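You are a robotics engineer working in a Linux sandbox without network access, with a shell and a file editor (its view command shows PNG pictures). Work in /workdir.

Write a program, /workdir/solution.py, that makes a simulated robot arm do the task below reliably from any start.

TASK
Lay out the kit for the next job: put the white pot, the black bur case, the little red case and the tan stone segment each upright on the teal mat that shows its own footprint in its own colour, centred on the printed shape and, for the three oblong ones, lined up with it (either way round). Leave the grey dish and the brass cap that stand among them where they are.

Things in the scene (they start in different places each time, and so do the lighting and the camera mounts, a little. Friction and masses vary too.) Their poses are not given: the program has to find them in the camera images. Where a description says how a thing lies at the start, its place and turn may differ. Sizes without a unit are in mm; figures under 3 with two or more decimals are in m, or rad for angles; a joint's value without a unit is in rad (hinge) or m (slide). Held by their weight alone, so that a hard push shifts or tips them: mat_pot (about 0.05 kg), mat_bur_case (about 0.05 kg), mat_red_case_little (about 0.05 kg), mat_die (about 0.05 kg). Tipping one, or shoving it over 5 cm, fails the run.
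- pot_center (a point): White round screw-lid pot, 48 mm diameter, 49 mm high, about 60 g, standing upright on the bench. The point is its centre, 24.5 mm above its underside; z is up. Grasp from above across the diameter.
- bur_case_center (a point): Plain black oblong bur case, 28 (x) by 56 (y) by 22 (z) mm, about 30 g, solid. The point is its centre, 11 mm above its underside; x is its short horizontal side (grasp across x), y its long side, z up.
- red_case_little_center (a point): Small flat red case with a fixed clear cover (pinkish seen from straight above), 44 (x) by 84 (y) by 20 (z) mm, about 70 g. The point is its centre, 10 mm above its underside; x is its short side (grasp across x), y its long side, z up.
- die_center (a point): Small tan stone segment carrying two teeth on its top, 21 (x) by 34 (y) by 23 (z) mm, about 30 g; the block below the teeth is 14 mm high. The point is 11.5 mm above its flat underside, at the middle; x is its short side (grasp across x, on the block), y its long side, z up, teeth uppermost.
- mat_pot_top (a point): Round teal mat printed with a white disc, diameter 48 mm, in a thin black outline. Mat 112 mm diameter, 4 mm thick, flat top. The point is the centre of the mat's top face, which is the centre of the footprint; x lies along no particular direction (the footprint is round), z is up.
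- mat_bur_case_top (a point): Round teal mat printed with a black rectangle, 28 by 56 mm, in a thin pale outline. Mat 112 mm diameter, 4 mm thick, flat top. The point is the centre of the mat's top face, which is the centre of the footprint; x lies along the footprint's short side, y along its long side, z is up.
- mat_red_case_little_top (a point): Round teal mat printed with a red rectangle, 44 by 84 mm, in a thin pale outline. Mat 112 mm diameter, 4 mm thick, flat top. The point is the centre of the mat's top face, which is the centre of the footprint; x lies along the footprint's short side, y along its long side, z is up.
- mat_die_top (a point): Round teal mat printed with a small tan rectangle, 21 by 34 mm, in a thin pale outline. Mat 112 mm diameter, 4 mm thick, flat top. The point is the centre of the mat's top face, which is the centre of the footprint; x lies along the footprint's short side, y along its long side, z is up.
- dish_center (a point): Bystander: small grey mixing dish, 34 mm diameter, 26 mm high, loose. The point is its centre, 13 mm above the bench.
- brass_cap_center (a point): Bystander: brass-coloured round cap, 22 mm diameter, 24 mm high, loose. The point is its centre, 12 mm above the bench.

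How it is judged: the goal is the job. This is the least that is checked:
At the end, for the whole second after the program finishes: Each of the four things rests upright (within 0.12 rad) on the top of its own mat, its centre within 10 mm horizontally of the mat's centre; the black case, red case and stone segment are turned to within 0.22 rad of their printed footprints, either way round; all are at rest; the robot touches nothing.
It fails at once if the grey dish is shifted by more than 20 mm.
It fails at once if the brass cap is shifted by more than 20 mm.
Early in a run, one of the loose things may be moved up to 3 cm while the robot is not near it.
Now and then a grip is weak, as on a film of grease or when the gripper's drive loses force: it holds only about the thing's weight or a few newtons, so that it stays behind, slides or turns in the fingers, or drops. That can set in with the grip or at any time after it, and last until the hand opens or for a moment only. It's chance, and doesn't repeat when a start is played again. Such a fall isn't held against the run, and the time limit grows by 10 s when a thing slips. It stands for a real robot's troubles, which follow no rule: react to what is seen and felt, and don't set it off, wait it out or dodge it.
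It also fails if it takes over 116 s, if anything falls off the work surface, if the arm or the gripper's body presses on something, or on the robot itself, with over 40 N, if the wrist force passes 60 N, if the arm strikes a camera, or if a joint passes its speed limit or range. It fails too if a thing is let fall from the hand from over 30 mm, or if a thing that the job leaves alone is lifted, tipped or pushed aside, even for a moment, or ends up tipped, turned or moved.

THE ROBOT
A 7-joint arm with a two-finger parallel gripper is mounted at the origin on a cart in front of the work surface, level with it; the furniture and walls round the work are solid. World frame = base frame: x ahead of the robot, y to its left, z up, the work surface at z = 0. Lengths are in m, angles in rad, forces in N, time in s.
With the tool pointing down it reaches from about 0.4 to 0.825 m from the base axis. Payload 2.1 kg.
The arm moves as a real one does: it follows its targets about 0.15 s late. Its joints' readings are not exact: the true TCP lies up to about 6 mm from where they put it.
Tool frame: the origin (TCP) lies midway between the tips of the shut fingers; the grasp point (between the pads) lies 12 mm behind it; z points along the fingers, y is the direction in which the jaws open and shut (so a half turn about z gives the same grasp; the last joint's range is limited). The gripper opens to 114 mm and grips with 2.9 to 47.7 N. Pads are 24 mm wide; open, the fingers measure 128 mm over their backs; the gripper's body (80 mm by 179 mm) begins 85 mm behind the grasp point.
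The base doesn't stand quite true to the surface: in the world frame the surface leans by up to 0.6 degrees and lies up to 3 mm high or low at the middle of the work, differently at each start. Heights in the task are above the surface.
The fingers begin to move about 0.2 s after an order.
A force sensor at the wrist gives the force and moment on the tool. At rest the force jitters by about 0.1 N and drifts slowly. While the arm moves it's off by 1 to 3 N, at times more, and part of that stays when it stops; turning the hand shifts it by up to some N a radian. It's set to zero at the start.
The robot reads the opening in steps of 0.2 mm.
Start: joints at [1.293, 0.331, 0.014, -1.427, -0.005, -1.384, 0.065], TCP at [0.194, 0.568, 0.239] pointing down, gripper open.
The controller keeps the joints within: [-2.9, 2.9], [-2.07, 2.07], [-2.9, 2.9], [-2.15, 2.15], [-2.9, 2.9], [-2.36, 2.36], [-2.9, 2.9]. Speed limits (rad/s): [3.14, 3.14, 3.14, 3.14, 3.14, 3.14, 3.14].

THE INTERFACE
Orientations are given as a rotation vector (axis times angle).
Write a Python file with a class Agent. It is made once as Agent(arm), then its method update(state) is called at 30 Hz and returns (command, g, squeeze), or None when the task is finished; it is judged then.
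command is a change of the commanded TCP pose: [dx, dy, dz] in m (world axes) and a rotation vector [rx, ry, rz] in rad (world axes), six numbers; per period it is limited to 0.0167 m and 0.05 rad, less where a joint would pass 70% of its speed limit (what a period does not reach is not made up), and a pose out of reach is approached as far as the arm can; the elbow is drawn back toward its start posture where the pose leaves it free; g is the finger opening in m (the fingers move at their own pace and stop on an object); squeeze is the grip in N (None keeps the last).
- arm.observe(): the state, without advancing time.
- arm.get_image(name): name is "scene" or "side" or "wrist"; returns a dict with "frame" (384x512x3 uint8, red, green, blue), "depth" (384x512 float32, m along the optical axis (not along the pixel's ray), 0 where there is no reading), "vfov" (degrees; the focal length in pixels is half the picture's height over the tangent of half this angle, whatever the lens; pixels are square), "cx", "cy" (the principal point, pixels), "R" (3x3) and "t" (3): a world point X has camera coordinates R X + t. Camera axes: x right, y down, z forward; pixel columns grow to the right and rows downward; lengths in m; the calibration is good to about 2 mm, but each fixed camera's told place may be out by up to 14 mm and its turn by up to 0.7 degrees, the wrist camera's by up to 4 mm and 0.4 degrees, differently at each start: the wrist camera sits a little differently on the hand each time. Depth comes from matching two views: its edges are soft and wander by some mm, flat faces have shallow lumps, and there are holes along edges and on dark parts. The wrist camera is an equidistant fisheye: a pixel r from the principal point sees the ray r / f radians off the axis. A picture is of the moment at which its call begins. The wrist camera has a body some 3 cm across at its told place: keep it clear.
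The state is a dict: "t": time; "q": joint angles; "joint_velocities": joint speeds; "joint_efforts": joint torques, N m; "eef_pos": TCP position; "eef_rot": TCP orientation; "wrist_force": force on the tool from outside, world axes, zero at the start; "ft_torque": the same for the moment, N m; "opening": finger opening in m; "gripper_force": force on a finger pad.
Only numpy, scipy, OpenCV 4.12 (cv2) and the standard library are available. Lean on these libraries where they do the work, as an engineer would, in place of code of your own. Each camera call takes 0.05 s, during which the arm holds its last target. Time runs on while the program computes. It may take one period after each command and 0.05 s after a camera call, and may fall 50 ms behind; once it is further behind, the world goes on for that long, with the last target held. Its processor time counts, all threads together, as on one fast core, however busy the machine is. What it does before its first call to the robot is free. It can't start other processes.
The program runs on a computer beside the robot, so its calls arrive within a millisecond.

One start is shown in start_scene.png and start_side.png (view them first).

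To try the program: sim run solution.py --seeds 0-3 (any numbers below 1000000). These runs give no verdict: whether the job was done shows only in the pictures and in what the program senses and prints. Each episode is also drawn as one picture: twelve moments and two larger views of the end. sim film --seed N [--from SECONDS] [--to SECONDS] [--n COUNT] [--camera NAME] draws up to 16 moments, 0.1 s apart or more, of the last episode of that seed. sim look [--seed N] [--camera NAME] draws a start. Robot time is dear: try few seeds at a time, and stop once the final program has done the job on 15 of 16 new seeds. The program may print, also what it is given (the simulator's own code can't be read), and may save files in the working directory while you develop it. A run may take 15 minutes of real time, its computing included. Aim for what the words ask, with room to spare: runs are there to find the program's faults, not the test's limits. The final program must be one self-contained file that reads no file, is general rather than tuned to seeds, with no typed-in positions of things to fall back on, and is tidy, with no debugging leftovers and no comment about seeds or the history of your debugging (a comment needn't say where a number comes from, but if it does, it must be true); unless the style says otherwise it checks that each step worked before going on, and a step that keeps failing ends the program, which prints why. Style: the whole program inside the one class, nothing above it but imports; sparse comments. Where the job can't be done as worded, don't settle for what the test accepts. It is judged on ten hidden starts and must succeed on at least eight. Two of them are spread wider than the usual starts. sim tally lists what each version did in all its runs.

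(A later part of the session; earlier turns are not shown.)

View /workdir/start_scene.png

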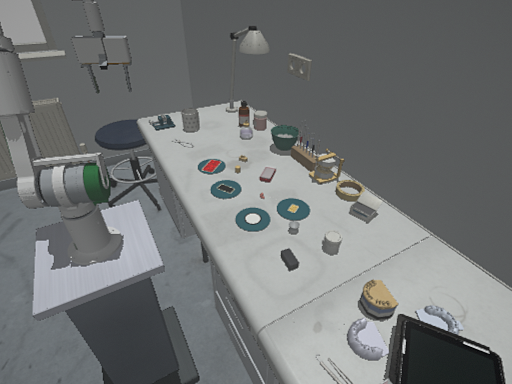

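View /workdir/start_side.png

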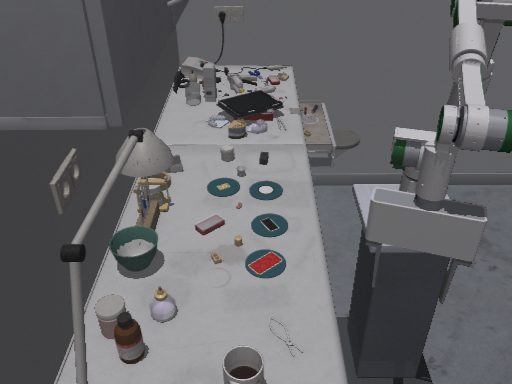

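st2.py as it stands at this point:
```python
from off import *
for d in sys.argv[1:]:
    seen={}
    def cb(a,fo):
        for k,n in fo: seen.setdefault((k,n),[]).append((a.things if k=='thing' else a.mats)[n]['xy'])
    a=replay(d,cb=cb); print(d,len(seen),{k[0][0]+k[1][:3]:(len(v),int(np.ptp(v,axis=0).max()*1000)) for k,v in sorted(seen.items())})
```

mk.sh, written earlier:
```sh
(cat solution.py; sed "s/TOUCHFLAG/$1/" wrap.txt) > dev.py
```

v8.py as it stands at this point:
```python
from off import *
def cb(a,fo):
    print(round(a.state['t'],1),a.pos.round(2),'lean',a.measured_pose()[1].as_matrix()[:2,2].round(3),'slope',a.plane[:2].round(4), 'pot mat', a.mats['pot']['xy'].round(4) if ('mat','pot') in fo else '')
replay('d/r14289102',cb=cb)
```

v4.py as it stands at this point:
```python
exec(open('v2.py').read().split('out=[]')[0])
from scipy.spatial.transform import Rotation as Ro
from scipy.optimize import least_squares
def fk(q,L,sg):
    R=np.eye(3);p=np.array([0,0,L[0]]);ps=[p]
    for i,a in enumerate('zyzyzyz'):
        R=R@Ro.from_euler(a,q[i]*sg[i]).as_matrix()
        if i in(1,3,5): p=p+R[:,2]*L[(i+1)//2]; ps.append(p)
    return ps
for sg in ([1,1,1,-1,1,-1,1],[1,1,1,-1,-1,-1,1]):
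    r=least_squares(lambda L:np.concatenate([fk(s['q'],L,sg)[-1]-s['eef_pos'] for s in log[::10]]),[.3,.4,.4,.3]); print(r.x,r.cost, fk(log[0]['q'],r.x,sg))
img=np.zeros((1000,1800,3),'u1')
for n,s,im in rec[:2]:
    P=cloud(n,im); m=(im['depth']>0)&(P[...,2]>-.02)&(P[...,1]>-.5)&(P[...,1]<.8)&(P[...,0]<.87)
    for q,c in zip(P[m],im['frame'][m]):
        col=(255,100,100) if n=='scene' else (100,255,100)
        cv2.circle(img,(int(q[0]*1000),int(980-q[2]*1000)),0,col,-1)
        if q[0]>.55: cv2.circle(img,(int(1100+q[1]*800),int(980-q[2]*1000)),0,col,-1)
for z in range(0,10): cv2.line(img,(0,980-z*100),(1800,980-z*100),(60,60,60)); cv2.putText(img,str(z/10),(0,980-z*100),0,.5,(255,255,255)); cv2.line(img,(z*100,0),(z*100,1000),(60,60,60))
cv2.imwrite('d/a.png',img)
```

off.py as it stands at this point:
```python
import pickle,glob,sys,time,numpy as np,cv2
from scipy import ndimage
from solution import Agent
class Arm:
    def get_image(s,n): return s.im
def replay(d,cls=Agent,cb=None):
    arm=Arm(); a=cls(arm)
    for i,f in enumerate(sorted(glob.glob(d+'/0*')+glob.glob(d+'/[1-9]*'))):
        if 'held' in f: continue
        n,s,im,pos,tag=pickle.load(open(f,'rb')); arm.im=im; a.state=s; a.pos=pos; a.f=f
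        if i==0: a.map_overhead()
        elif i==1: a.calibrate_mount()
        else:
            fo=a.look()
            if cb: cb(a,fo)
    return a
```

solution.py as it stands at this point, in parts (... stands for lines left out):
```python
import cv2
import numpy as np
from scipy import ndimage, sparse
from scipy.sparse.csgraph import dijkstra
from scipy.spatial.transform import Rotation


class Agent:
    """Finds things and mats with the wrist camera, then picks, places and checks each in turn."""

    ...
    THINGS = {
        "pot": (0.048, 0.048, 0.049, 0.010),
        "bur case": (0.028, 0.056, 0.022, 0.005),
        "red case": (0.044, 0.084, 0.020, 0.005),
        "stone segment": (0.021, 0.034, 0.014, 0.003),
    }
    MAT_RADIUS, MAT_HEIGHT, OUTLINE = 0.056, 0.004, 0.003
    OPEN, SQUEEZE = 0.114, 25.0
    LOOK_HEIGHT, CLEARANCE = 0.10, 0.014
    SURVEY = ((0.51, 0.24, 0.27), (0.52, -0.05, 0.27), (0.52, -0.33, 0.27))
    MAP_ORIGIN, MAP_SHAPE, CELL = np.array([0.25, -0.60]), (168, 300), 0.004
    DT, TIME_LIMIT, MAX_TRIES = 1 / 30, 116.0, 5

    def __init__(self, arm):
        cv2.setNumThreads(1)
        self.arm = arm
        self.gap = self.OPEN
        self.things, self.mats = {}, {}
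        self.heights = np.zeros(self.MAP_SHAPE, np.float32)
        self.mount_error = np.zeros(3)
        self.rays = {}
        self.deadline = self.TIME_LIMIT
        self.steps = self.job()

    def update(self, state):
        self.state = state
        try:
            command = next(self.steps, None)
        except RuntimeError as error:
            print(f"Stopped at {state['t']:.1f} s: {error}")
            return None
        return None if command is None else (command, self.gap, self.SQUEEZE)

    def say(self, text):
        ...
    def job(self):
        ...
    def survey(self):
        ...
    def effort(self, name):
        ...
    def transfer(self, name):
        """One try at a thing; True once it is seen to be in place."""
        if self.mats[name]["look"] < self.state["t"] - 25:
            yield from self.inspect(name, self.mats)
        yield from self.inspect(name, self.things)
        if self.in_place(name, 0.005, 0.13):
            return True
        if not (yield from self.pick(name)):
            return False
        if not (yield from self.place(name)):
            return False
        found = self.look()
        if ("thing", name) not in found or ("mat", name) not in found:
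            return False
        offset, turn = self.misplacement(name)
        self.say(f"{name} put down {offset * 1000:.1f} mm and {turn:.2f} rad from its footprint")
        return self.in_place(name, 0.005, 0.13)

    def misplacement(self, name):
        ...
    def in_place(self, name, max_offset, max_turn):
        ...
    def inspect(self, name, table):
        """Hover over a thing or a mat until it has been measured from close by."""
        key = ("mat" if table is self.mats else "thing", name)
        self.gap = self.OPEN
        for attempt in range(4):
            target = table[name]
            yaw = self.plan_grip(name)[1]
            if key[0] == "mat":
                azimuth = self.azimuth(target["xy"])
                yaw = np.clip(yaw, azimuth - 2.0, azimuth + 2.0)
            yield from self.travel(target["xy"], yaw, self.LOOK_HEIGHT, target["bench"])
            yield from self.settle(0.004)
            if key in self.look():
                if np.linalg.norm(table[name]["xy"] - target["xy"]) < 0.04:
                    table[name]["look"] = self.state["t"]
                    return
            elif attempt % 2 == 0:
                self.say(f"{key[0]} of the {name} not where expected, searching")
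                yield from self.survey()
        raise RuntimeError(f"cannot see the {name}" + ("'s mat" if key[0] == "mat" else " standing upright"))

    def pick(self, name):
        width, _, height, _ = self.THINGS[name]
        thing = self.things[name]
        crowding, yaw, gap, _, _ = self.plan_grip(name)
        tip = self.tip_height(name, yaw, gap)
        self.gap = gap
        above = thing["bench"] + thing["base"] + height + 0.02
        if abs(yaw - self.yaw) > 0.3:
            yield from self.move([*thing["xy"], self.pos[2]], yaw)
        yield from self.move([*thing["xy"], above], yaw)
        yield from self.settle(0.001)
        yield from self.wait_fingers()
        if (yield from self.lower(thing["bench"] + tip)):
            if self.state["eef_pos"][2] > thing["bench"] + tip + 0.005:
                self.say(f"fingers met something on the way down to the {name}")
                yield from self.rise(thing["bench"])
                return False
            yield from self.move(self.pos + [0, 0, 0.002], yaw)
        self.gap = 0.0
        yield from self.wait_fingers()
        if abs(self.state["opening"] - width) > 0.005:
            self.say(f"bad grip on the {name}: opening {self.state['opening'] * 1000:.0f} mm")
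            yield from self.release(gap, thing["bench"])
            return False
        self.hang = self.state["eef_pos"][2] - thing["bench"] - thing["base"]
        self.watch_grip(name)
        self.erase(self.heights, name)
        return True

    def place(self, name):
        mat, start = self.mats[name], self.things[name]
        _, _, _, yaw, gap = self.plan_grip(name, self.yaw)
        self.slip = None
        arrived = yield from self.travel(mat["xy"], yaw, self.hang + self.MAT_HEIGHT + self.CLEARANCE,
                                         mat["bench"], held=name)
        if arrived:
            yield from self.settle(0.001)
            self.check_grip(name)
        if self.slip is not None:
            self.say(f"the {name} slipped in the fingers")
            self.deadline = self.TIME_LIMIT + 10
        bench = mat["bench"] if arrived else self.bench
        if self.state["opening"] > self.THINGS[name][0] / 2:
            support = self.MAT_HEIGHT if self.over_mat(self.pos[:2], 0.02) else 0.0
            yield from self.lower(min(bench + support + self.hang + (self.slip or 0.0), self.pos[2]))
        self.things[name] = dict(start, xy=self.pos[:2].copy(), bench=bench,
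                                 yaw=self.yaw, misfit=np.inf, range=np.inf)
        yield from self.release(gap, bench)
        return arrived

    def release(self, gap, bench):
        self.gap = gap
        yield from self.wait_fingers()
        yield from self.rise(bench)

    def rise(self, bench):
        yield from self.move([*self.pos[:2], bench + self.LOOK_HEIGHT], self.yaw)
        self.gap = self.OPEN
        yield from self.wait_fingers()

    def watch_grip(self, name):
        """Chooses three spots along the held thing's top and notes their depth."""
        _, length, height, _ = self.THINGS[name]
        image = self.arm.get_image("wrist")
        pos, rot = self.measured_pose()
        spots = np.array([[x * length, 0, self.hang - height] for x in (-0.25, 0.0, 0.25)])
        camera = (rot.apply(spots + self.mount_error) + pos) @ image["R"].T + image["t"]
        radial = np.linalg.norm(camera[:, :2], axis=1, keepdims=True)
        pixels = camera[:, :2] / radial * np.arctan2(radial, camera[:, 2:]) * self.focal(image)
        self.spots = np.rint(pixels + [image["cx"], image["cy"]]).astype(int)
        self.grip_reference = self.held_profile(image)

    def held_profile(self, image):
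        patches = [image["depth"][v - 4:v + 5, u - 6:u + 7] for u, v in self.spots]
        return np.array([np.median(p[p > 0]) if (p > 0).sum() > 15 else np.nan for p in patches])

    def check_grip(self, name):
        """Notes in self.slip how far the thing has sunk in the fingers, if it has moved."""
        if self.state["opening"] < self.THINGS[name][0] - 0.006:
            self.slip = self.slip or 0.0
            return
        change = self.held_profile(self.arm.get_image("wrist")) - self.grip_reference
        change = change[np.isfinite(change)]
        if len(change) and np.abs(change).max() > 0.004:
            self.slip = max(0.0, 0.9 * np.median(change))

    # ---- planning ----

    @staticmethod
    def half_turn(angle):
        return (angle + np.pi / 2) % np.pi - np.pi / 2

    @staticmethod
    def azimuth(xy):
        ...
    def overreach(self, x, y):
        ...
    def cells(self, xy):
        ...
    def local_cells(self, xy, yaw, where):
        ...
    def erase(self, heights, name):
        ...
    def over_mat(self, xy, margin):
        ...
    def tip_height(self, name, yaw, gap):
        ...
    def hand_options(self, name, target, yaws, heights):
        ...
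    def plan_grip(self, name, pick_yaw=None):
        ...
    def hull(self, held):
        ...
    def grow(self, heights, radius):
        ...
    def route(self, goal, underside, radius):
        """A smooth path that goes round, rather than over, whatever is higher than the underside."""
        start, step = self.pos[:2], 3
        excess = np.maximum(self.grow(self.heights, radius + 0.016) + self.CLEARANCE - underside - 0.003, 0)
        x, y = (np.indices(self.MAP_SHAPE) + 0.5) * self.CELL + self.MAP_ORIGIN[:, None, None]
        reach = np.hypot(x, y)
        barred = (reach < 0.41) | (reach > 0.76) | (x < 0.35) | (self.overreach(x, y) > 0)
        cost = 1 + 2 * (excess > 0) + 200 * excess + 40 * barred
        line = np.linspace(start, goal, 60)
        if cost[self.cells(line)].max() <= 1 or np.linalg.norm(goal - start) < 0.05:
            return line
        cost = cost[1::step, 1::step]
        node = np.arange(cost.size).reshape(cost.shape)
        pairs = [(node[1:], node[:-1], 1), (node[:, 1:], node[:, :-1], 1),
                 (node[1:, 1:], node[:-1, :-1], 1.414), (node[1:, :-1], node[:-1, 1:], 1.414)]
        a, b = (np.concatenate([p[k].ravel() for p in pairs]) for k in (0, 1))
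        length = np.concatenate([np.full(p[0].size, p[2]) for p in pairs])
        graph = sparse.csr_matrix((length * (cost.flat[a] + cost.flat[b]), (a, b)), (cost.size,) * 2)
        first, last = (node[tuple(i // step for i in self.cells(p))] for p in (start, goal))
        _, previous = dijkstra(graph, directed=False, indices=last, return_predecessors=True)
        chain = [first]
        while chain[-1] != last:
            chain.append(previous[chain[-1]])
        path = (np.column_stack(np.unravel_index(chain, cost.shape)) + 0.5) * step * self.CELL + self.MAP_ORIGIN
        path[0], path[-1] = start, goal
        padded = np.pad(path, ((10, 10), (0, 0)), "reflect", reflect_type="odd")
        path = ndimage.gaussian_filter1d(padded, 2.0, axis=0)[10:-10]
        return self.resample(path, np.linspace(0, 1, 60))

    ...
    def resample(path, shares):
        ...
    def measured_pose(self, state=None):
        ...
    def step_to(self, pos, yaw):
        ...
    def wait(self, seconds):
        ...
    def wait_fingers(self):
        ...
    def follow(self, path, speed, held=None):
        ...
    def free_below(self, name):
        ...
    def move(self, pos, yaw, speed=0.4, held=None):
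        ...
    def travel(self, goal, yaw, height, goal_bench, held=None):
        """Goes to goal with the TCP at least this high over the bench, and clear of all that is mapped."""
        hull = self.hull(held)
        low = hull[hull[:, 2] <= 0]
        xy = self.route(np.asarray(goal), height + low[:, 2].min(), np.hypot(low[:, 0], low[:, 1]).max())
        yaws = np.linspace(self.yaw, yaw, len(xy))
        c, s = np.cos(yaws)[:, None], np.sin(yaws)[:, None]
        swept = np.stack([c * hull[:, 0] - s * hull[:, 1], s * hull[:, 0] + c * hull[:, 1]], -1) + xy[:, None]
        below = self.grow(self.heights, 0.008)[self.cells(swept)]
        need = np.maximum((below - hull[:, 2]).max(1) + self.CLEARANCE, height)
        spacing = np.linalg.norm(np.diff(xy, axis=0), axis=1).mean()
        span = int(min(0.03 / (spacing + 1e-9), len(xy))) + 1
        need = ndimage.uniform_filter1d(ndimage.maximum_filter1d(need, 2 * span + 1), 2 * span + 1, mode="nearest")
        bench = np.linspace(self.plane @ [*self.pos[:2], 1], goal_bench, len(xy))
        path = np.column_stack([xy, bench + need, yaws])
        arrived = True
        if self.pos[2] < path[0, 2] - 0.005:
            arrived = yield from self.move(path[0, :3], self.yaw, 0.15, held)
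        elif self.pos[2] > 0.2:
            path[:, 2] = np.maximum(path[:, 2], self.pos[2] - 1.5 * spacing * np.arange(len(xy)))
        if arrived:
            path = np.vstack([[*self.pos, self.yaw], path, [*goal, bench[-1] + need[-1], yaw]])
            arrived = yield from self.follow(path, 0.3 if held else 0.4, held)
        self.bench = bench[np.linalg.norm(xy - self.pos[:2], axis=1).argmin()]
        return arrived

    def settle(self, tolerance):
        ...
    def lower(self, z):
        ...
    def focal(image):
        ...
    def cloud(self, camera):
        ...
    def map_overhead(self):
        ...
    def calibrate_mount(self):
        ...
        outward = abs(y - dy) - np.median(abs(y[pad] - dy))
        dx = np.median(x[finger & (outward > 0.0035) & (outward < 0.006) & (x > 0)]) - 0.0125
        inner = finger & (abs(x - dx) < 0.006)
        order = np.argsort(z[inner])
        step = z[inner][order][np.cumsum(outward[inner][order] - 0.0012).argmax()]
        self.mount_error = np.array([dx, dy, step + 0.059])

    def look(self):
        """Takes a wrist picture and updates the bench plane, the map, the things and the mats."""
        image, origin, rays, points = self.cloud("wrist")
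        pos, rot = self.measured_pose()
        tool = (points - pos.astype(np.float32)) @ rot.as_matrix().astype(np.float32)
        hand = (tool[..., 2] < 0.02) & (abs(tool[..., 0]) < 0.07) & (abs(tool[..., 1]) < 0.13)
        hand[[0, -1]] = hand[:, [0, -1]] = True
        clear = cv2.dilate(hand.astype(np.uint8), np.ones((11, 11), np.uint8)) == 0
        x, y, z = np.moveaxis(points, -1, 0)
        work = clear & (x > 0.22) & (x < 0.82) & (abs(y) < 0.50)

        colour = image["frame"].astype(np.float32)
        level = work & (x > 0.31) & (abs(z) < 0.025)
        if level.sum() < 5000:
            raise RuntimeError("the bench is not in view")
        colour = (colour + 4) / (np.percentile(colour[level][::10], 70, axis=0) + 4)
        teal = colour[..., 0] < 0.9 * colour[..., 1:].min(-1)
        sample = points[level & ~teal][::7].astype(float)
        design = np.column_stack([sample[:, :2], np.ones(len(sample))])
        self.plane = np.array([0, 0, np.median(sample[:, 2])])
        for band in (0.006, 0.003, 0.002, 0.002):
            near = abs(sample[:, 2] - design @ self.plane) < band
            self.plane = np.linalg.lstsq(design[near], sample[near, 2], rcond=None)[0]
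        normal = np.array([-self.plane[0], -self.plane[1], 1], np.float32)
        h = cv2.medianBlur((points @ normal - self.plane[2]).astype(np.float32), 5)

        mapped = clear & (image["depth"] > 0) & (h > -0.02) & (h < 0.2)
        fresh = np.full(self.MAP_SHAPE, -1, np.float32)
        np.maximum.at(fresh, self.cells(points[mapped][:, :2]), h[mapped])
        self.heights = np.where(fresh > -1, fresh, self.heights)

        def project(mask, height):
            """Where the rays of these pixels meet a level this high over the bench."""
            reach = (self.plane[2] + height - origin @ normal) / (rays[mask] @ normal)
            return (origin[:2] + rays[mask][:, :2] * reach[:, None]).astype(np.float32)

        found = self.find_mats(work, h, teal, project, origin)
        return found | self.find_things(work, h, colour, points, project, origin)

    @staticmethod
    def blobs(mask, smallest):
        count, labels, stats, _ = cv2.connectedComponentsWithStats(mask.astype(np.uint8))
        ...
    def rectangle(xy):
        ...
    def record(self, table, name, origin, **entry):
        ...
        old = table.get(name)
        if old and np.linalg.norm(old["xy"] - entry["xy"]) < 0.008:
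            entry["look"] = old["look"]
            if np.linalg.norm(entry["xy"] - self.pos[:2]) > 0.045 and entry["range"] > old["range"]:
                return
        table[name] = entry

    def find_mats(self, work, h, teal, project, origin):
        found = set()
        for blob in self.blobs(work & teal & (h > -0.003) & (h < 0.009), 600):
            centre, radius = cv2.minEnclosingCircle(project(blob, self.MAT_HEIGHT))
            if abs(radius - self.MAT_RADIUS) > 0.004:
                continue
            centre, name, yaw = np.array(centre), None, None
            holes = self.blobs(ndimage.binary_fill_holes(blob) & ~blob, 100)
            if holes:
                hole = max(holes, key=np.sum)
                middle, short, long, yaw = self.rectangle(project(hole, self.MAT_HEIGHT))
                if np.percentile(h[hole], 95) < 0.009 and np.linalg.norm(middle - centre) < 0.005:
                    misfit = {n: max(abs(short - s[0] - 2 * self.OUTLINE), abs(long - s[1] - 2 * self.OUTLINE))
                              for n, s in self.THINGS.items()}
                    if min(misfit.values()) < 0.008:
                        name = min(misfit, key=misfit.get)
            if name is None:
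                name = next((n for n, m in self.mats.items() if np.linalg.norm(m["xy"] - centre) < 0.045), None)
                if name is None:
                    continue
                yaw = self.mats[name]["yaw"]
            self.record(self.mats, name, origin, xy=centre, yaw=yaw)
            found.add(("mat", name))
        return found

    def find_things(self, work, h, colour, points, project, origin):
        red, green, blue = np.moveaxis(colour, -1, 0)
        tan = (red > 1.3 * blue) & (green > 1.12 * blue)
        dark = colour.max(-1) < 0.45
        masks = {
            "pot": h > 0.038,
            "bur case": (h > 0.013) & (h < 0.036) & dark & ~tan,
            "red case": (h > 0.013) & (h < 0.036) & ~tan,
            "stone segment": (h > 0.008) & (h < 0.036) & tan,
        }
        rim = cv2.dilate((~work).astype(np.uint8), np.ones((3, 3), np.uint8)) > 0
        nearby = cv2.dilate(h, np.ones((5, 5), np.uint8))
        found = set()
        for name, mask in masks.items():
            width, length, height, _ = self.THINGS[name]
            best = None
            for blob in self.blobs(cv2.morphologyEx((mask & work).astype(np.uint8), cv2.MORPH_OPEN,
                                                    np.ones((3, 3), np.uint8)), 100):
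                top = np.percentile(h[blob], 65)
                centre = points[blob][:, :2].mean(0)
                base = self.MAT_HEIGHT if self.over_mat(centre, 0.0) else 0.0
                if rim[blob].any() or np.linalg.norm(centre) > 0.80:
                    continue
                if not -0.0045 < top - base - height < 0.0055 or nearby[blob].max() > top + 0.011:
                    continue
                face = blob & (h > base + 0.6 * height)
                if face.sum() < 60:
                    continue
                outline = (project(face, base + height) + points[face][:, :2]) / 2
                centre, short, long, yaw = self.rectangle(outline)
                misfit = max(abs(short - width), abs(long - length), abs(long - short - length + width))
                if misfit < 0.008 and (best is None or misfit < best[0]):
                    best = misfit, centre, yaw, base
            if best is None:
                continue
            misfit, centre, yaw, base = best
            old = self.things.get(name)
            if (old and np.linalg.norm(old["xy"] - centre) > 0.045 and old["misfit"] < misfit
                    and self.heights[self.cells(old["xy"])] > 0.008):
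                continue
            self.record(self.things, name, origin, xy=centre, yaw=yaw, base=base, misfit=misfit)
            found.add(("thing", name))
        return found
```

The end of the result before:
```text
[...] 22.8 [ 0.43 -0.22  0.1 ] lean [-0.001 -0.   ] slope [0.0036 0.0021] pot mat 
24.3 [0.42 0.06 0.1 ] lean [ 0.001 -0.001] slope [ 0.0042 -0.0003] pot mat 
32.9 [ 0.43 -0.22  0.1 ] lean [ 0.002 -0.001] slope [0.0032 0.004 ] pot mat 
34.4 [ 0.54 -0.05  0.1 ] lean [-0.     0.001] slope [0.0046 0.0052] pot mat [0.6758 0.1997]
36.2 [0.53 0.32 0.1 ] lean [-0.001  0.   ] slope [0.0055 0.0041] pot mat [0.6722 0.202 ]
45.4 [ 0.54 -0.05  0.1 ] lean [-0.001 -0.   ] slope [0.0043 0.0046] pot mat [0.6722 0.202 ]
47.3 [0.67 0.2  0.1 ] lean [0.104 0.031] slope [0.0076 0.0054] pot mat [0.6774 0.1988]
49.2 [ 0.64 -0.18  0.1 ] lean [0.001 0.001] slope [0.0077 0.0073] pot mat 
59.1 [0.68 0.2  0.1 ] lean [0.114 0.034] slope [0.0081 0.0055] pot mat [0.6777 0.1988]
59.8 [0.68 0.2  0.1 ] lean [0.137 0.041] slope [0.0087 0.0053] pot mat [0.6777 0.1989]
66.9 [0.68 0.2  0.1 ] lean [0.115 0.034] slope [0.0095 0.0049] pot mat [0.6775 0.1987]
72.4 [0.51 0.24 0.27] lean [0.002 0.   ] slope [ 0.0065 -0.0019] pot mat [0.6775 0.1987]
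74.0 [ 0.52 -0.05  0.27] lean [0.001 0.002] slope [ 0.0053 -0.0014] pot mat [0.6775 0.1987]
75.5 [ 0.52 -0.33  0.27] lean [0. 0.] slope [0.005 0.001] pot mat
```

```bash
cd /workdir; cat > v9.py <<'E'
from off import *
T=[]
for d in ['d/r14289102']:
  fs=sorted(glob.glob(d+'/[0-9]*'))
  for f,g in zip(fs,fs[1:]):
    if 'held' in f and 'look' in g:
        n,s,im,pos,tag=pickle.load(open(f,'rb')); I=im['frame'][...,::-1].copy(); cv2.putText(I,'%.1f'%s['t'],(5,20),0,.7,(0,255,255),2); T.append(I)
T.append(T[0]*0)
cv2.imwrite('d/a.png',np.vstack([np.hstack(T[:3]),np.hstack(T[3:6])]))
E
python3 v9.py
```

View /workdir/d/a.png

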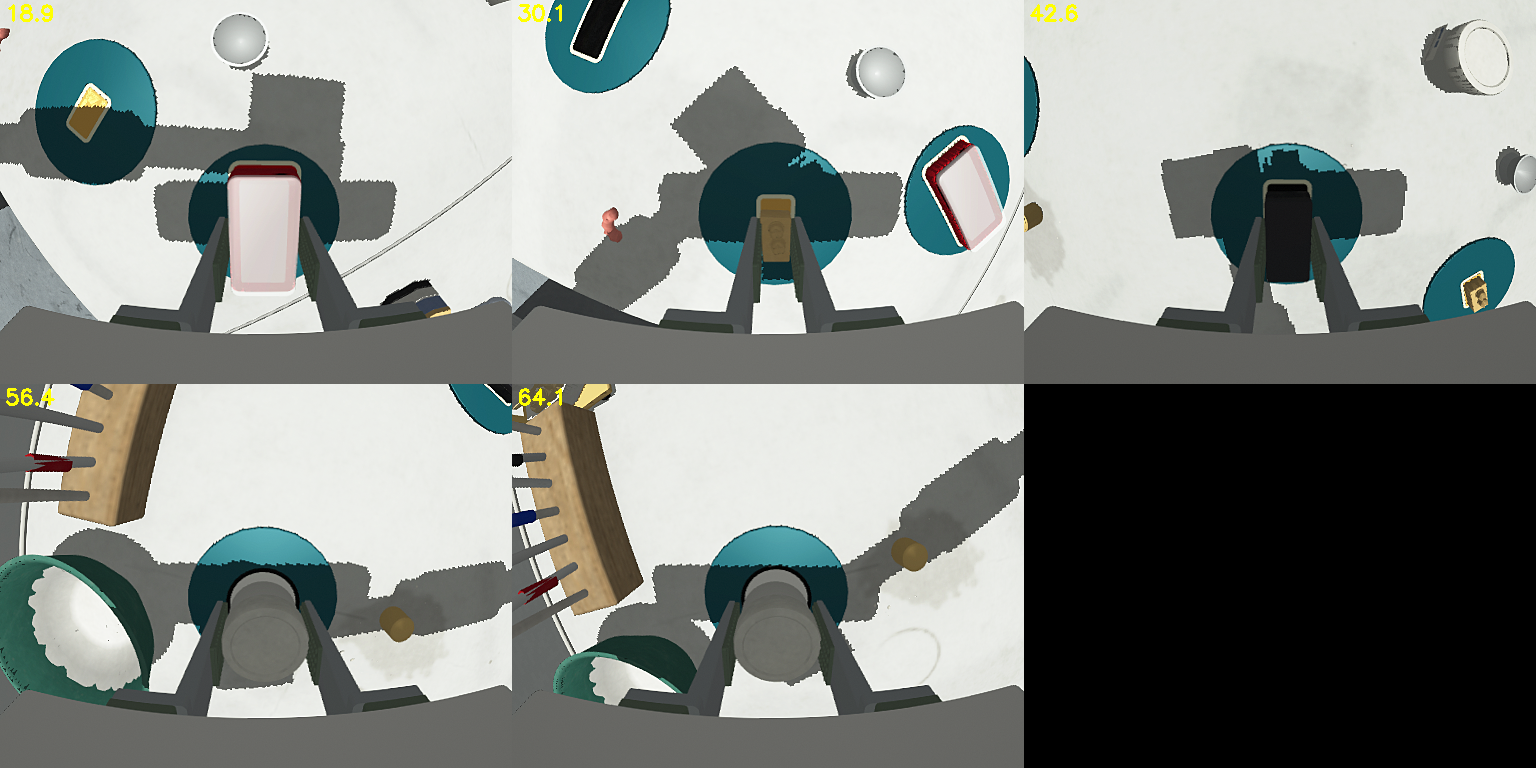

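```bash
cd /workdir; sim film --seed 3 --from 56.4 --to 58.6 --n 16 --camera wrist; python3 -c "
import cv2,glob,os,numpy as np
f=max(glob.glob('pics/part*'),key=os.path.getmtime); I=cv2.imread(f); print(I.shape)
T=[I[r*225:(r+1)*225,c*300:(c+1)*300] for r in range(4) for c in range(4)]
T=[cv2.resize(t[85:175,105:200],None,fx=4,fy=4,interpolation=cv2.INTER_CUBIC) for t in T]
cv2.imwrite('d/a.png',np.vstack([np.hstack(T[i:i+4]) for i in (0,4,8,12)]))"
```

View /workdir/d/a.png

```text
picture: /workdir/pics/part_3_3.png
(900, 1200, 3)
```

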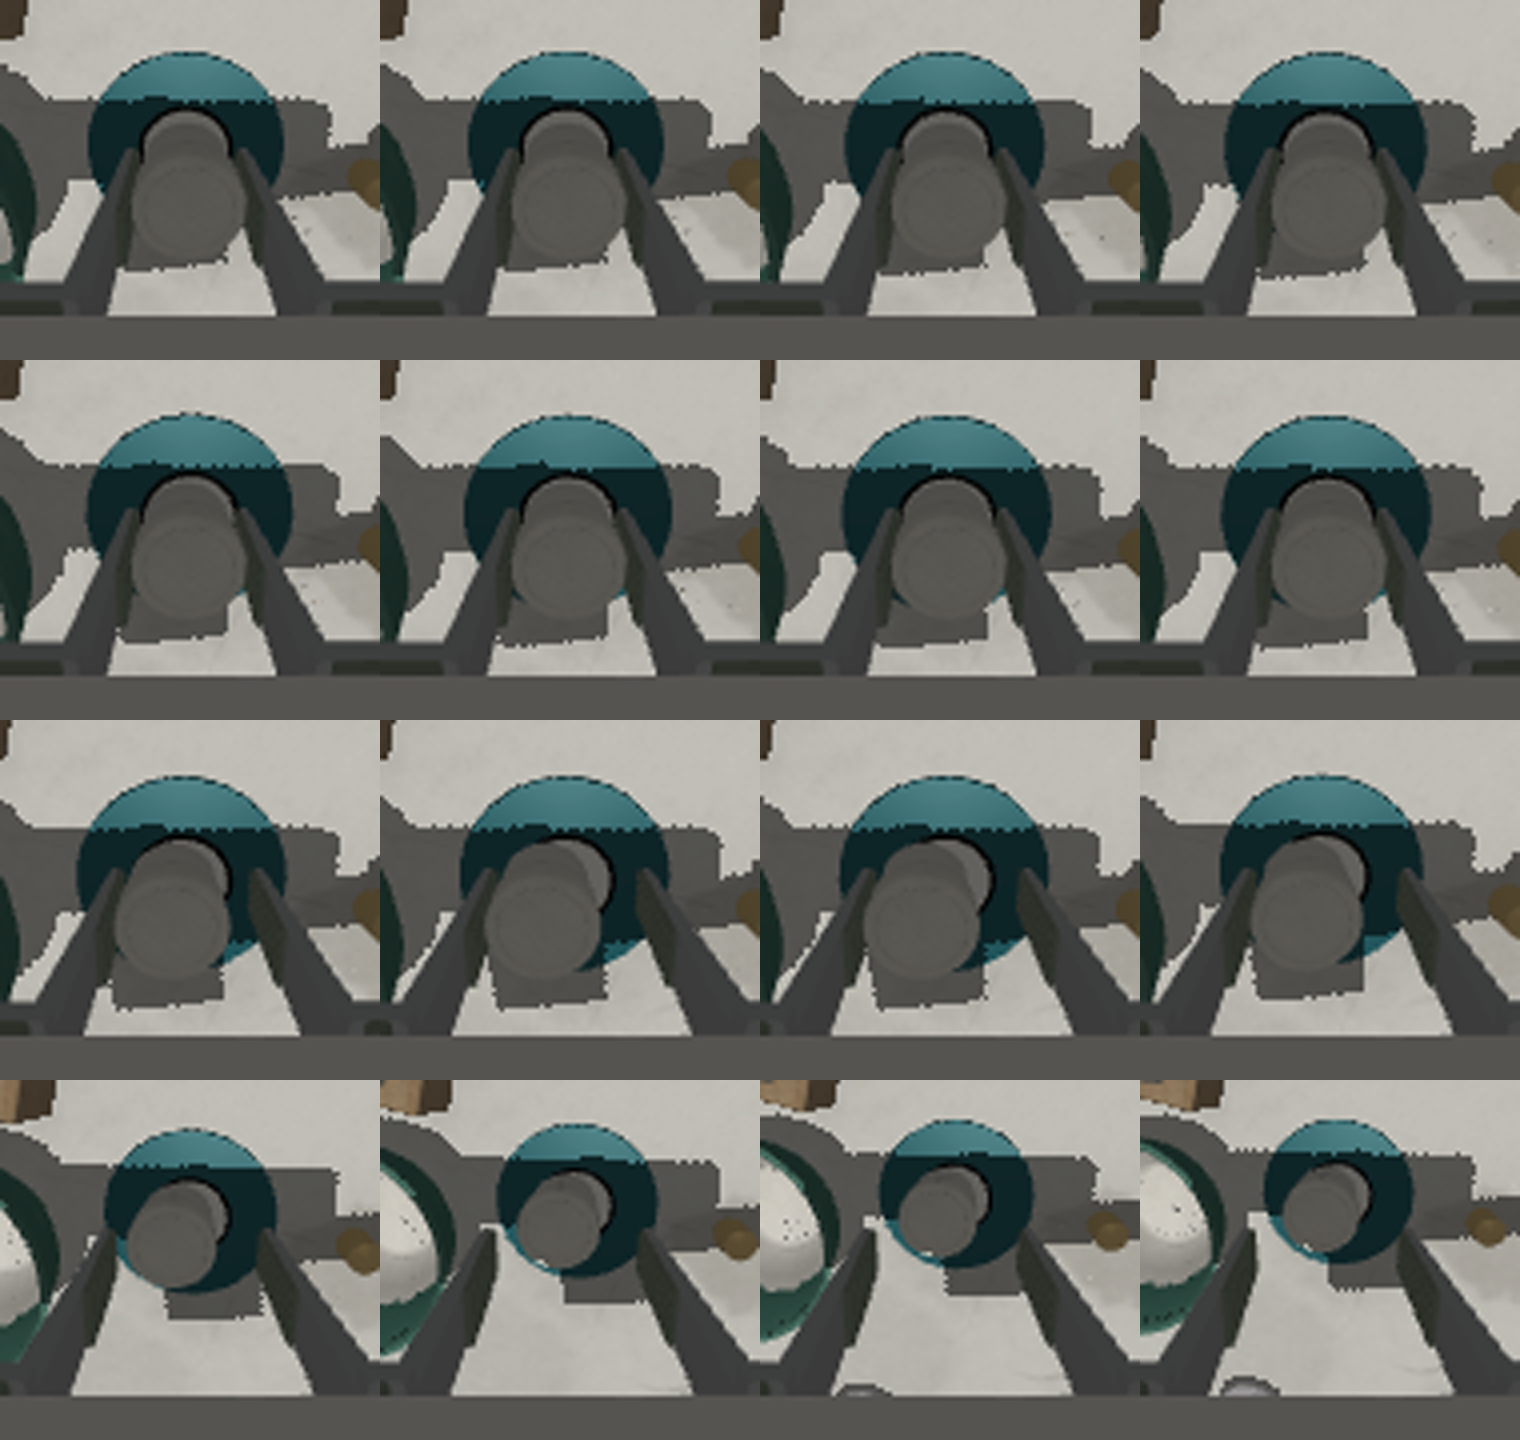

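```bash
cd /workdir; python3 - <<'E'
s=open('solution.py').read()
def rep(a,b):
    global s
    assert s.count(a)==1,(s.count(a),a); s=s.replace(a,b)
def block(a,b,new):
    global s
    i=s.index(a); j=s.index(b); s=s[:i]+new+s[j:]
rep("from scipy.sparse.csgraph","from scipy.optimize import least_squares\nfrom scipy.sparse.csgraph")
rep("OPEN, SQUEEZE = 0.114, 25.0","OPEN, FIRM, LIGHT = 0.114, 15.0, 3.0")
rep("self.gap = self.OPEN\n        self.things","self.gap, self.squeeze = self.OPEN, self.FIRM\n        self.things")
rep("self.gap, self.SQUEEZE)","self.gap, self.squeeze)")
rep("        self.gap = 0.0\n","        self.gap, self.squeeze = 0.0, self.FIRM\n")
block("    def place(self","    def rise(",'''    def place(self, name):
        """Carries the thing to its mat and lets go; after a slip, puts it down where it is."""
        self.slip = None
        arrived = yield from self.carry(name)
        if self.slip is not None:
            self.deadline = self.TIME_LIMIT + 10
            guess = np.array(self.state["eef_pos"][:2])
            yield from self.wait(0.35)
            self.check_grip(name)
        holding = self.state["opening"] > self.THINGS[name][0] / 2
        if self.slip is not None:
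            self.say(f"the {name} " + ("slipped in the fingers" if holding else "was lost from the fingers"))
        if holding:
            guess = self.pos[:2].copy()
            support = self.MAT_HEIGHT if self.over_mat(guess, 0.02) else 0.0
            yield from self.lower(min(self.bench + support + self.hang + (self.slip or 0.0) - 0.001, self.pos[2]))
        self.things[name].update(xy=guess, yaw=self.yaw, bench=self.bench, misfit=np.inf, range=np.inf)
        if holding:
            here = self.hand_options(name, self.things[name], [self.yaw], self.heights)
            yield from self.release(here[0][2])
        yield from self.rise(self.bench)
        return arrived and holding

    def carry(self, name):
        """Brings the held thing over its footprint, correcting from a last look at the mat."""
        height = self.hang + self.MAT_HEIGHT + self.CLEARANCE
        for _ in range(3):
            mat = self.mats[name]
            yaw = self.plan_grip(name, self.yaw)[3]
            if not (yield from self.travel(mat["xy"], yaw, height, mat["bench"], name)):
                return False
            yield from self.settle(0.002)
            self.look(holding=True)
            xy = self.mats[name]["xy"]
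            if np.linalg.norm(xy - mat["xy"]) < 0.008:
                yield from self.move([*xy, self.pos[2]], yaw)
                yield from self.settle(0.001)
                self.check_grip(name)
                return True
            self.say(f"the {name}'s mat has moved, reading its print again")
            back = xy - 0.09 * np.array([np.cos(yaw), np.sin(yaw)])
            if np.linalg.norm(back) > 0.39 and back[0] > 0.34 and self.overreach(*back) < 0:
                if not (yield from self.travel(back, yaw, height, mat["bench"], name)):
                    return False
                yield from self.wait(0.3)
                self.look(holding=True)
        return False

    def release(self, gap):
        """Eases the grip off first, as a sudden opening can drag the thing along."""
        self.squeeze = self.LIGHT
        yield from self.wait(0.2)
        start = self.state["opening"]
        for self.gap in np.linspace(start, start + 0.006, 8):
            yield np.zeros(6)
        self.gap, self.squeeze = max(gap, self.gap), self.FIRM
        yield from self.wait_fingers()

''')
rep("""            yield from self.release(gap, thing["bench"])
""","""            yield from self.release(gap)
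            yield from self.rise(thing["bench"])
""")
rep("0.3 if held else 0.4","0.25 if held else 0.4")
rep("""        cost = 1 + 2 * (excess > 0) + 200 * excess + 40 * barred
""","""        close = self.grow((excess > 0).astype(np.uint8), 0.025)
        cost = 1 + 0.7 * close + 2 * (excess > 0) + 200 * excess + 40 * barred
""")
rep("def look(self):","def look(self, holding=False):")
rep("hand = (tool[..., 2] < 0.02) &","hand = (tool[..., 2] < (self.hang + 0.004 if holding else 0.02)) &")
rep("""        mapped = clear & (image["depth"] > 0) & (h > -0.02) & (h < 0.2)
        fresh = np.full(self.MAP_SHAPE, -1, np.float32)
        np.maximum.at(fresh, self.cells(points[mapped][:, :2]), h[mapped])
        self.heights = np.where(fresh > -1, fresh, self.heights)

""","")
rep("""        return found | self.find_things(work, h, colour, points, project, origin)
""","""        if holding:
            return found
        mapped = clear & (image["depth"] > 0) & (h > -0.02) & (h < 0.2)
        fresh = np.full(self.MAP_SHAPE, -1, np.float32)
        np.maximum.at(fresh, self.cells(points[mapped][:, :2]), h[mapped])
        self.heights = np.where(fresh > -1, fresh, self.heights)
        return found | self.find_things(clear, h, colour, points, project, origin)
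""")
rep("self.find_mats(work, h, teal","self.find_mats(clear, h, teal")
rep("""        work = clear & (x > 0.22) & (x < 0.82) & (abs(y) < 0.50)

""","")
rep("level = work & (x > 0.31) & (abs(z) < 0.025)","level = clear & (x > 0.32) & (x < 0.82) & (abs(y) < 0.5) & (abs(z) < 0.025)")
block("    def find_mats(","            holes = ",'''    def within_reach(self, xy):
        return xy[0] > 0.28 and abs(xy[1]) < 0.5 and np.linalg.norm(xy) < 0.8

    def fit_rim(self, xy):
        """Centre of the mat whose rim these points outline, or None if too little of one shows."""
        if len(xy) < 50:
            return None
        fit = least_squares(lambda c: np.linalg.norm(xy - c, axis=1) - self.MAT_RADIUS,
                            np.array(cv2.minEnclosingCircle(xy)[0]), loss="cauchy", f_scale=0.001, x_scale=0.001)
        x, y = (xy[abs(fit.fun) < 0.002] - fit.x).T
        sectors = np.unique(np.floor(np.degrees(np.arctan2(y, x)) / 10))
        return fit.x if len(sectors) >= 16 else None

    def find_mats(self, clear, h, teal, project, origin):
        found = set()
        square = np.ones((3, 3), np.uint8)
        open_bench = cv2.dilate((clear & ~teal & (h < 0.007)).astype(np.uint8), square) > 0
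        for blob in self.blobs(clear & teal & (h > -0.003) & (h < 0.009), 600):
            filled = ndimage.binary_fill_holes(blob)
            rim = filled & (cv2.erode(filled.astype(np.uint8), square) == 0) & open_bench
            centre, name, yaw = self.fit_rim(project(rim, self.MAT_HEIGHT)), None, None
            if centre is None or not self.within_reach(centre):
                continue
''')
rep("self.blobs(ndimage.binary_fill_holes(blob) & ~blob, 100)","self.blobs(filled & ~blob, 100)")
rep("def find_things(self, work,","def find_things(self, clear,")
rep("cv2.dilate((~work)","cv2.dilate((~clear)")
rep("(mask & work)","(mask & clear)")
rep("np.linalg.norm(centre) > 0.80:","not self.within_reach(centre):")
rep("        if self.mats[name][\"look\"] < self.state[\"t\"] - 25:","        if self.mats[name][\"look\"] < self.state[\"t\"] - 30:")
open('solution.py','w').write(s)
w=open('wrap.txt').read()
w=w.replace("def look(s):","def look(s,holding=False):").replace("s.arm.tag='look'; f=super().look();","s.arm.tag='hlook' if holding else 'look'; old={n:m['xy'] for n,m in s.mats.items()}; f=super().look(holding); holding and s.say('  held look '+str([(n,((s.mats[n]['xy']-old[n])*1000).round(1).tolist()) for k,n in f]));")
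open('wrap.txt','w').write(w)
E
sed -i "s/if 'held' in f: continue/if 'held' in f or 'hlook' in f: continue/" off.py
time python3 st2.py d/r140* d/r1428*; sh mk.sh False; sim run dev.py --seeds 3-8 | grep -v -e printed -e drawn
```

```text
d/r140017 8 {'mbur': (1, 0), 'mpot': (1, 0), 'mred': (1, 0), 'msto': (2, 1), 'tbur': (1, 0), 'tpot': (1, 0), 'tred': (2, 0), 'tsto': (2, 1)}
d/r140018 8 {'mbur': (1, 0), 'mpot': (1, 0), 'mred': (2, 0), 'msto': (2, 1), 'tbur': (2, 0), 'tpot': (1, 0), 'tred': (1, 0), 'tsto': (2, 0)}
d/r140019 8 {'mbur': (1, 0), 'mpot': (2, 2), 'mred': (1, 0), 'msto': (1, 0), 'tbur': (1, 0), 'tpot': (1, 0), 'tred': (1, 0), 'tsto': (2, 1)}
d/r140026 8 {'mbur': (1, 0), 'mpot': (2, 1), 'mred': (2, 0), 'msto': (1, 0), 'tbur': (1, 0), 'tpot': (2, 0), 'tred': (2, 0), 'tsto': (1, 0)}
d/r140081 8 {'mbur': (2, 0), 'mpot': (2, 19), 'mred': (2, 1), 'msto': (2, 2), 'tbur': (1, 0), 'tpot': (1, 0), 'tred': (1, 0), 'tsto': (2, 1)}
d/r140102 8 {'mbur': (2, 2), 'mpot': (2, 2), 'mred': (2, 2), 'msto': (1, 0), 'tbur': (2, 1), 'tpot': (1, 0), 'tred': (2, 1), 'tsto': (2, 1)}
d/r140109 8 {'mbur': (2, 1), 'mpot': (1, 0), 'mred': (2, 0), 'msto': (1, 0), 'tbur': (1, 0), 'tpot': (1, 0), 'tred': (1, 0), 'tsto': (1, 0)}
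d/r14289034 8 {'mbur': (8, 1), 'mpot': (8, 1), 'mred': (11, 0), 'msto': (13, 2), 'tbur': (8, 113), 'tpot': (6, 111), 'tred': (8, 151), 'tsto': (11, 267)}
d/r14289080 8 {'mbur': (9, 1), 'mpot': (9, 1), 'mred': (15, 1), 'msto': (16, 1), 'tbur': (11, 335), 'tpot': (8, 613), 'tred': (9, 324), 'tsto': (12, 259)}
d/r14289102 8 {'mbur': (11, 1), 'mpot': (12, 3), 'mred': (10, 1), 'msto': (11, 1), 'tbur': (4, 366), 'tpot': (7, 387), 'tred': (7, 481), 'tsto': (9, 279)}
d/r14289147 8 {'mbur': (6, 3), 'mpot': (9, 3), 'mred': (9, 3), 'msto': (13, 3), 'tbur': (6, 120), 'tpot': (3, 229), 'tred': (10, 367), 'tsto': (7, 318)}
seed 3: ran (79.41 s, 1.72 s of it while the program computed)
  peaks (forces smoothed over 0.04 s; joint_speed as a share of its limit): {'wrist_N': 6.87, 'joint_speed': 0.54}
    d/r14613498
      9.6 s  pick red case [0.484 0.124] yaw 1.08 plan [0.053 1.081 0.066 1.005 0.066] mat [ 0.498 -0.357]
     12.5 s    gripped True open 0.0443 F 14.9 hang 0.0050 [0.1843287  0.17835794 0.17254125]
     18.3 s    held look [('red case', [0.0, -0.4]), ('stone segment', [0.9, 0.0])]
     21.9 s  red case put down 1.4 mm and 0.01 rad from its footprint
     24.7 s  pick stone segment [0.416 0.062] yaw 0.92 plan [0.307 0.925 0.043 0.312 0.043] mat [ 0.433 -0.218]
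     27.4 s    gripped True open 0.0183 F 15.0 hang 0.0031 [0.18208152 0.17797828 0.17458151]
     31.0 s    held look [('red case', [0.7, 2.0]), ('stone segment', [0.2, 0.4]), ('bur case', [2.7, -1.1])]
     32.6 s    contact 0.0009
     35.0 s  stone segment put down 1.5 mm and 0.01 rad from its footprint
     38.3 s  pick bur case [0.528 0.317] yaw 2.69 plan [ 0.155 -0.447  0.05  -0.143  0.05 ] mat [ 0.538 -0.049]
     41.0 s    gripped True open 0.0281 F 14.9 hang 0.0049 [0.18060291 0.17677338 0.17268948]
     41.4 s    slip 0.0093 [0.011  0.0103 0.01  ] open 0.0281 F 1.1
     41.8 s    slip 0.0093 [0.011  0.0103 0.01  ] open 0.0005 F 0.0
     41.8 s  the bur case was lost from the fingers
     44.0 s  pick bur case [0.528 0.318] yaw 2.69 plan [ 0.159 -0.456  0.05  -0.143  0.05 ] mat [ 0.538 -0.049]
     46.6 s    gripped True open 0.0278 F 15.0 hang 0.0050 [0.18078479 0.17689475 0.17272061]
     51.1 s    held look [('stone segment', [0.0, 0.0]), ('bur case', [-0.4, 0.3])]
     52.5 s    contact 0.0009
     54.8 s  bur case put down 1.1 mm and 0.00 rad from its footprint
     58.6 s  pick pot [ 0.64  -0.186] yaw 2.63 plan [ 1.07  -1.309  0.07  -1.309  0.07 ] mat [0.678 0.199]
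     61.6 s    gripped True open 0.0469 F 16.9 hang 0.0093 [0.1595195  0.15654814 0.15304232]
     66.5 s    held look [('pot', [0.1, 0.5])]
     70.0 s  pot put down 0.6 mm and 0.00 rad from its footprint
     77.9 s  the kit is laid out
    d/r14613498 [ 0.0011  0.0006 -0.0026]
seed 4: ran (72.69 s, 1.59 s of it while the program computed)
  peaks (forces smoothed over 0.04 s; joint_speed as a share of its limit): {'wrist_N': 8.49, 'joint_speed': 0.53}
    d/r14613851
      9.4 s  pick pot [ 0.604 -0.124] yaw 3.13 plan [0.573 0.    0.07  0.    0.07 ] mat [ 0.505 -0.214]
     12.7 s    gripped True open 0.0469 F 15.0 hang 0.0100 [0.16420437 0.16112377 0.1577911 ]
     15.5 s    held look [('pot', [-0.6, 0.4])]
     19.2 s  pot put down 0.6 mm and 0.00 rad from its footprint
     21.9 s  pick bur case [ 0.532 -0.344] yaw 0.17 plan [0.509 0.167 0.05  1.179 0.05 ] mat [ 0.39  -0.159]
     24.6 s    gripped True open 0.0278 F 15.0 hang 0.0052 [0.18429303 0.18102074 0.1769751 ]
     25.1 s    slip 0.0090 [0.0105 0.0098 0.01  ] open 0.0281 F 1.8
     25.4 s    slip 0.0090 [0.0105 0.0098 0.01  ] open 0.0005 F 0.0
     25.4 s  the bur case was lost from the fingers
     27.6 s  pick bur case [ 0.53  -0.343] yaw 0.16 plan [0.513 0.159 0.05  1.179 0.05 ] mat [ 0.39  -0.159]
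     30.3 s    gripped True open 0.0278 F 15.0 hang 0.0055 [0.18467893 0.18068162 0.17742735]
     33.6 s    held look [('bur case', [0.5, -0.3]), ('pot', [0.7, 1.2])]
     37.2 s  bur case put down 0.8 mm and 0.01 rad from its footprint
     40.4 s  pick stone segment [0.546 0.061] yaw 0.26 plan [ 0.687  0.265  0.043 -1.108  0.043] mat [0.641 0.146]
     43.1 s    gripped True open 0.0186 F 14.8 hang 0.0032 [0.1851836  0.18287602 0.17885427]
     46.3 s    held look [('stone segment', [0.5, -0.2])]
     47.8 s    contact 0.0013
     50.2 s  stone segment put down 1.9 mm and 0.01 rad from its footprint
     55.0 s  pick red case [ 0.46  -0.012] yaw 1.06 plan [0.311 1.064 0.066 0.448 0.066] mat [0.515 0.332]
     57.6 s    gripped True open 0.0443 F 15.0 hang 0.0051 [0.18804853 0.18267198 0.17720243]
     61.9 s    held look [('red case', [-0.7, 0.1]), ('stone segment', [0.0, 0.0])]
     65.4 s  red case put down 1.2 mm and 0.02 rad from its footprint
     71.2 s  the kit is laid out
    d/r14613851 [0.0016 0.0001 0.0019]
seed 5: ran (71.79 s, 1.64 s of it while the program computed)
  peaks (forces smoothed over 0.04 s; joint_speed as a share of its limit): {'wrist_N': 6.46, 'joint_speed': 0.37}
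    d/r14613888
      8.3 s  pick stone segment [ 0.678 -0.124] yaw 1.88 plan [0.931 1.883 0.043 0.03  0.043] mat [ 0.671 -0.246]
     11.5 s    gripped True open 0.0186 F 15.0 hang 0.0031 [0.1811699  0.17967317 0.17702991]
     15.7 s    held look [('stone segment', [-0.1, -0.2])]
     19.4 s  stone segment put down 1.1 mm and 0.01 rad from its footprint
     22.6 s  pick red case [ 0.447 -0.203] yaw 0.40 plan [1.105 0.396 0.066 0.224 0.066] mat [0.469 0.003]
     25.2 s    gripped True open 0.0443 F 15.0 hang 0.0050 [0.18637227 0.1805606  0.1746921 ]
     28.0 s    held look [('red case', [-0.6, 0.2]), ('bur case', [0.4, 0.7]), ('pot', [0.2, 0.1])]
     29.5 s    contact 0.0009
     31.7 s  red case put down 0.3 mm and 0.01 rad from its footprint
     34.4 s  pick bur case [0.617 0.275] yaw 0.72 plan [ 1.335  0.72   0.05  -0.497  0.05 ] mat [0.49  0.251]
     37.1 s    gripped True open 0.0278 F 15.0 hang 0.0047 [0.18264264 0.17848465 0.17451526]
     40.1 s    held look [('red case', [0.0, 0.0]), ('bur case', [-0.7, 0.2]), ('pot', [-0.6, -0.6])]
     43.8 s  bur case put down 1.7 mm and 0.00 rad from its footprint
     47.9 s  pick pot [ 0.456 -0.282] yaw 1.38 plan [ 1.058 -1.833  0.07  -1.833  0.07 ] mat [0.561 0.127]
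     50.8 s    gripped True open 0.0469 F 15.0 hang 0.0088 [0.16059607 0.15749852 0.15423301]
     58.3 s    held look [('pot', [0.5, 0.9]), ('red case', [-0.5, -1.2])]
     61.8 s  pot put down 1.5 mm and 0.00 rad from its footprint
     70.3 s  the kit is laid out
    d/r14613888 [0.0033 0.0012 0.0009]
seed 6: ran (77.73 s, 1.63 s of it while the program computed)
  peaks (forces smoothed over 0.04 s; joint_speed as a share of its limit): {'wrist_N': 6.53, 'joint_speed': 0.49}
    d/r14613946
      9.6 s  pick red case [0.613 0.246] yaw 1.36 plan [0.108 1.36  0.066 1.572 0.066] mat [ 0.449 -0.323]
     12.7 s    gripped True open 0.0443 F 15.0 hang 0.0048 [0.18229032 0.17655873 0.1709759 ]
     20.6 s    held look [('red case', [0.5, -0.7]), ('bur case', [-0.3, 0.5])]
     24.1 s  red case put down 0.7 mm and 0.02 rad from its footprint
     28.4 s  pick stone segment [ 0.614 -0.14 ] yaw 2.68 plan [ 0.743 -0.466  0.043  1.02   0.043] mat [ 0.432 -0.129]
     31.0 s    gripped True open 0.0186 F 14.8 hang 0.0023 [0.17672293 0.17362848 0.1778474 ]
     34.5 s    held look [('stone segment', [0.1, -0.3])]
     36.0 s    contact 0.0008
     38.4 s  stone segment put down 0.8 mm and 0.01 rad from its footprint
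     41.9 s  pick pot [0.428 0.051] yaw 0.50 plan [0.979 0.524 0.07  0.524 0.07 ] mat [0.606 0.06 ]
     44.8 s    gripped True open 0.0469 F 17.0 hang 0.0100 [0.15866849 0.15553394 0.15250732]
     47.3 s    held look [('pot', [-0.3, 0.1])]
     50.8 s  pot put down 1.6 mm and 0.00 rad from its footprint
     55.5 s  pick bur case [0.424 0.263] yaw 2.69 plan [ 0.12  -0.455  0.05  -0.684  0.05 ] mat [ 0.612 -0.33 ]
     58.2 s    gripped True open 0.0278 F 15.0 hang 0.0045 [0.1782611  0.17460805 0.17113839]
     65.3 s    held look [('bur case', [-0.1, 0.1])]
     69.1 s  bur case put down 0.9 mm and 0.01 rad from its footprint
     76.3 s  the kit is laid out
    d/r14613946 [ 0.0005  0.0013 -0.0038]
seed 7: ran (75.58 s, 1.57 s of it while the program computed)
  peaks (forces smoothed over 0.04 s; joint_speed as a share of its limit): {'wrist_N': 6.23, 'joint_speed': 0.55}
    d/r14741075
      9.5 s  pick pot [0.585 0.246] yaw 1.31 plan [1.626 1.309 0.067 1.309 0.07 ] mat [ 0.452 -0.301]
     12.8 s    gripped True open 0.0469 F 17.3 hang 0.0100 [0.16067319 0.1575781  0.15437515]
     21.0 s    held look [('pot', [-0.0, -0.2])]
     24.5 s  pot put down 1.5 mm and 0.00 rad from its footprint
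     27.3 s  pick bur case [ 0.451 -0.126] yaw 0.89 plan [0.433 0.893 0.05  1.753 0.05 ] mat [ 0.618 -0.126]
     30.0 s    gripped True open 0.0278 F 15.0 hang 0.0053 [0.18127473 0.17762876 0.17355546]
     32.3 s    held look [('bur case', [0.1, -0.3])]
     35.9 s  bur case put down 2.9 mm and 0.00 rad from its footprint
     40.3 s  pick stone segment [0.596 0.079] yaw 2.81 plan [ 0.585 -0.333  0.043  0.802  0.043] mat [0.456 0.249]
     42.9 s    gripped True open 0.0186 F 15.0 hang 0.0025 [0.17849945 0.17627212 0.17974111]
     46.4 s    held look [('stone segment', [-0.0, 0.3])]
     50.2 s  stone segment put down 1.7 mm and 0.01 rad from its footprint
     53.6 s  pick red case [ 0.596 -0.328] yaw 3.08 plan [ 0.127 -0.059  0.066  0.172  0.066] mat [0.464 0.075]
     56.3 s    gripped True open 0.0443 F 15.0 hang 0.0036 [0.18319374 0.1773018  0.17169906]
     64.4 s    held look [('stone segment', [-0.3, 0.2]), ('red case', [-0.2, 0.4]), ('bur case', [0.0, 0.0])]
     67.9 s  red case put down 0.5 mm and 0.03 rad from its footprint
     74.1 s  the kit is laid out
    d/r14741075 [ 0.0002 -0.0006 -0.0015]
seed 8: ran (70.01 s, 1.59 s of it while the program computed)
  peaks (forces smoothed over 0.04 s; joint_speed as a share of its limit): {'wrist_N': 6.03, 'joint_speed': 0.54}
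    d/r14744781
      9.5 s  pick pot [ 0.433 -0.037] yaw 2.38 plan [ 1.157 -0.785  0.07  -0.785  0.07 ] mat [ 0.391 -0.237]
     12.9 s    gripped True open 0.0469 F 15.0 hang 0.0103 [0.16170001 0.15857564 0.15507746]
     15.7 s    held look [('bur case', [-0.4, 0.1]), ('pot', [-0.6, 0.8])]
     17.4 s    contact 0.0010
     19.5 s  pot put down 1.6 mm and 0.00 rad from its footprint
     22.9 s  pick bur case [ 0.403 -0.377] yaw 0.52 plan [0.41  0.523 0.05  1.338 0.05 ] mat [ 0.523 -0.211]
     25.6 s    gripped True open 0.0278 F 15.0 hang 0.0050 [0.18134622 0.17786302 0.17354836]
     28.4 s    held look [('bur case', [0.0, 0.1]), ('pot', [1.6, 0.7])]
     32.2 s  bur case put down 0.5 mm and 0.01 rad from its footprint
     35.3 s  pick red case [0.455 0.27 ] yaw 2.26 plan [0.685 2.258 0.066 0.908 0.066] mat [0.573 0.128]
     38.0 s    gripped True open 0.0443 F 15.0 hang 0.0041 [0.1839248  0.17846869 0.17248301]
     41.2 s    held look [('stone segment', [0.8, 0.8]), ('red case', [-0.9, -0.4])]
     44.8 s  red case put down 0.3 mm and 0.01 rad from its footprint
     49.1 s  pick stone segment [ 0.582 -0.382] yaw 0.39 plan [0.168 0.39  0.043 0.717 0.043] mat [0.619 0.281]
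     51.8 s    gripped True open 0.0183 F 14.9 hang 0.0020 [0.17868672 0.17577708 0.17975417]
     59.3 s    held look [('stone segment', [-0.1, 0.4])]
     63.0 s  stone segment put down 0.3 mm and 0.01 rad from its footprint
     68.5 s  the kit is laid out
    d/r14744781 [-0.0004 -0.0012 -0.0016]
6 run

real	0m8.337s
user	0m11.858s
sys	0m0.278s
```

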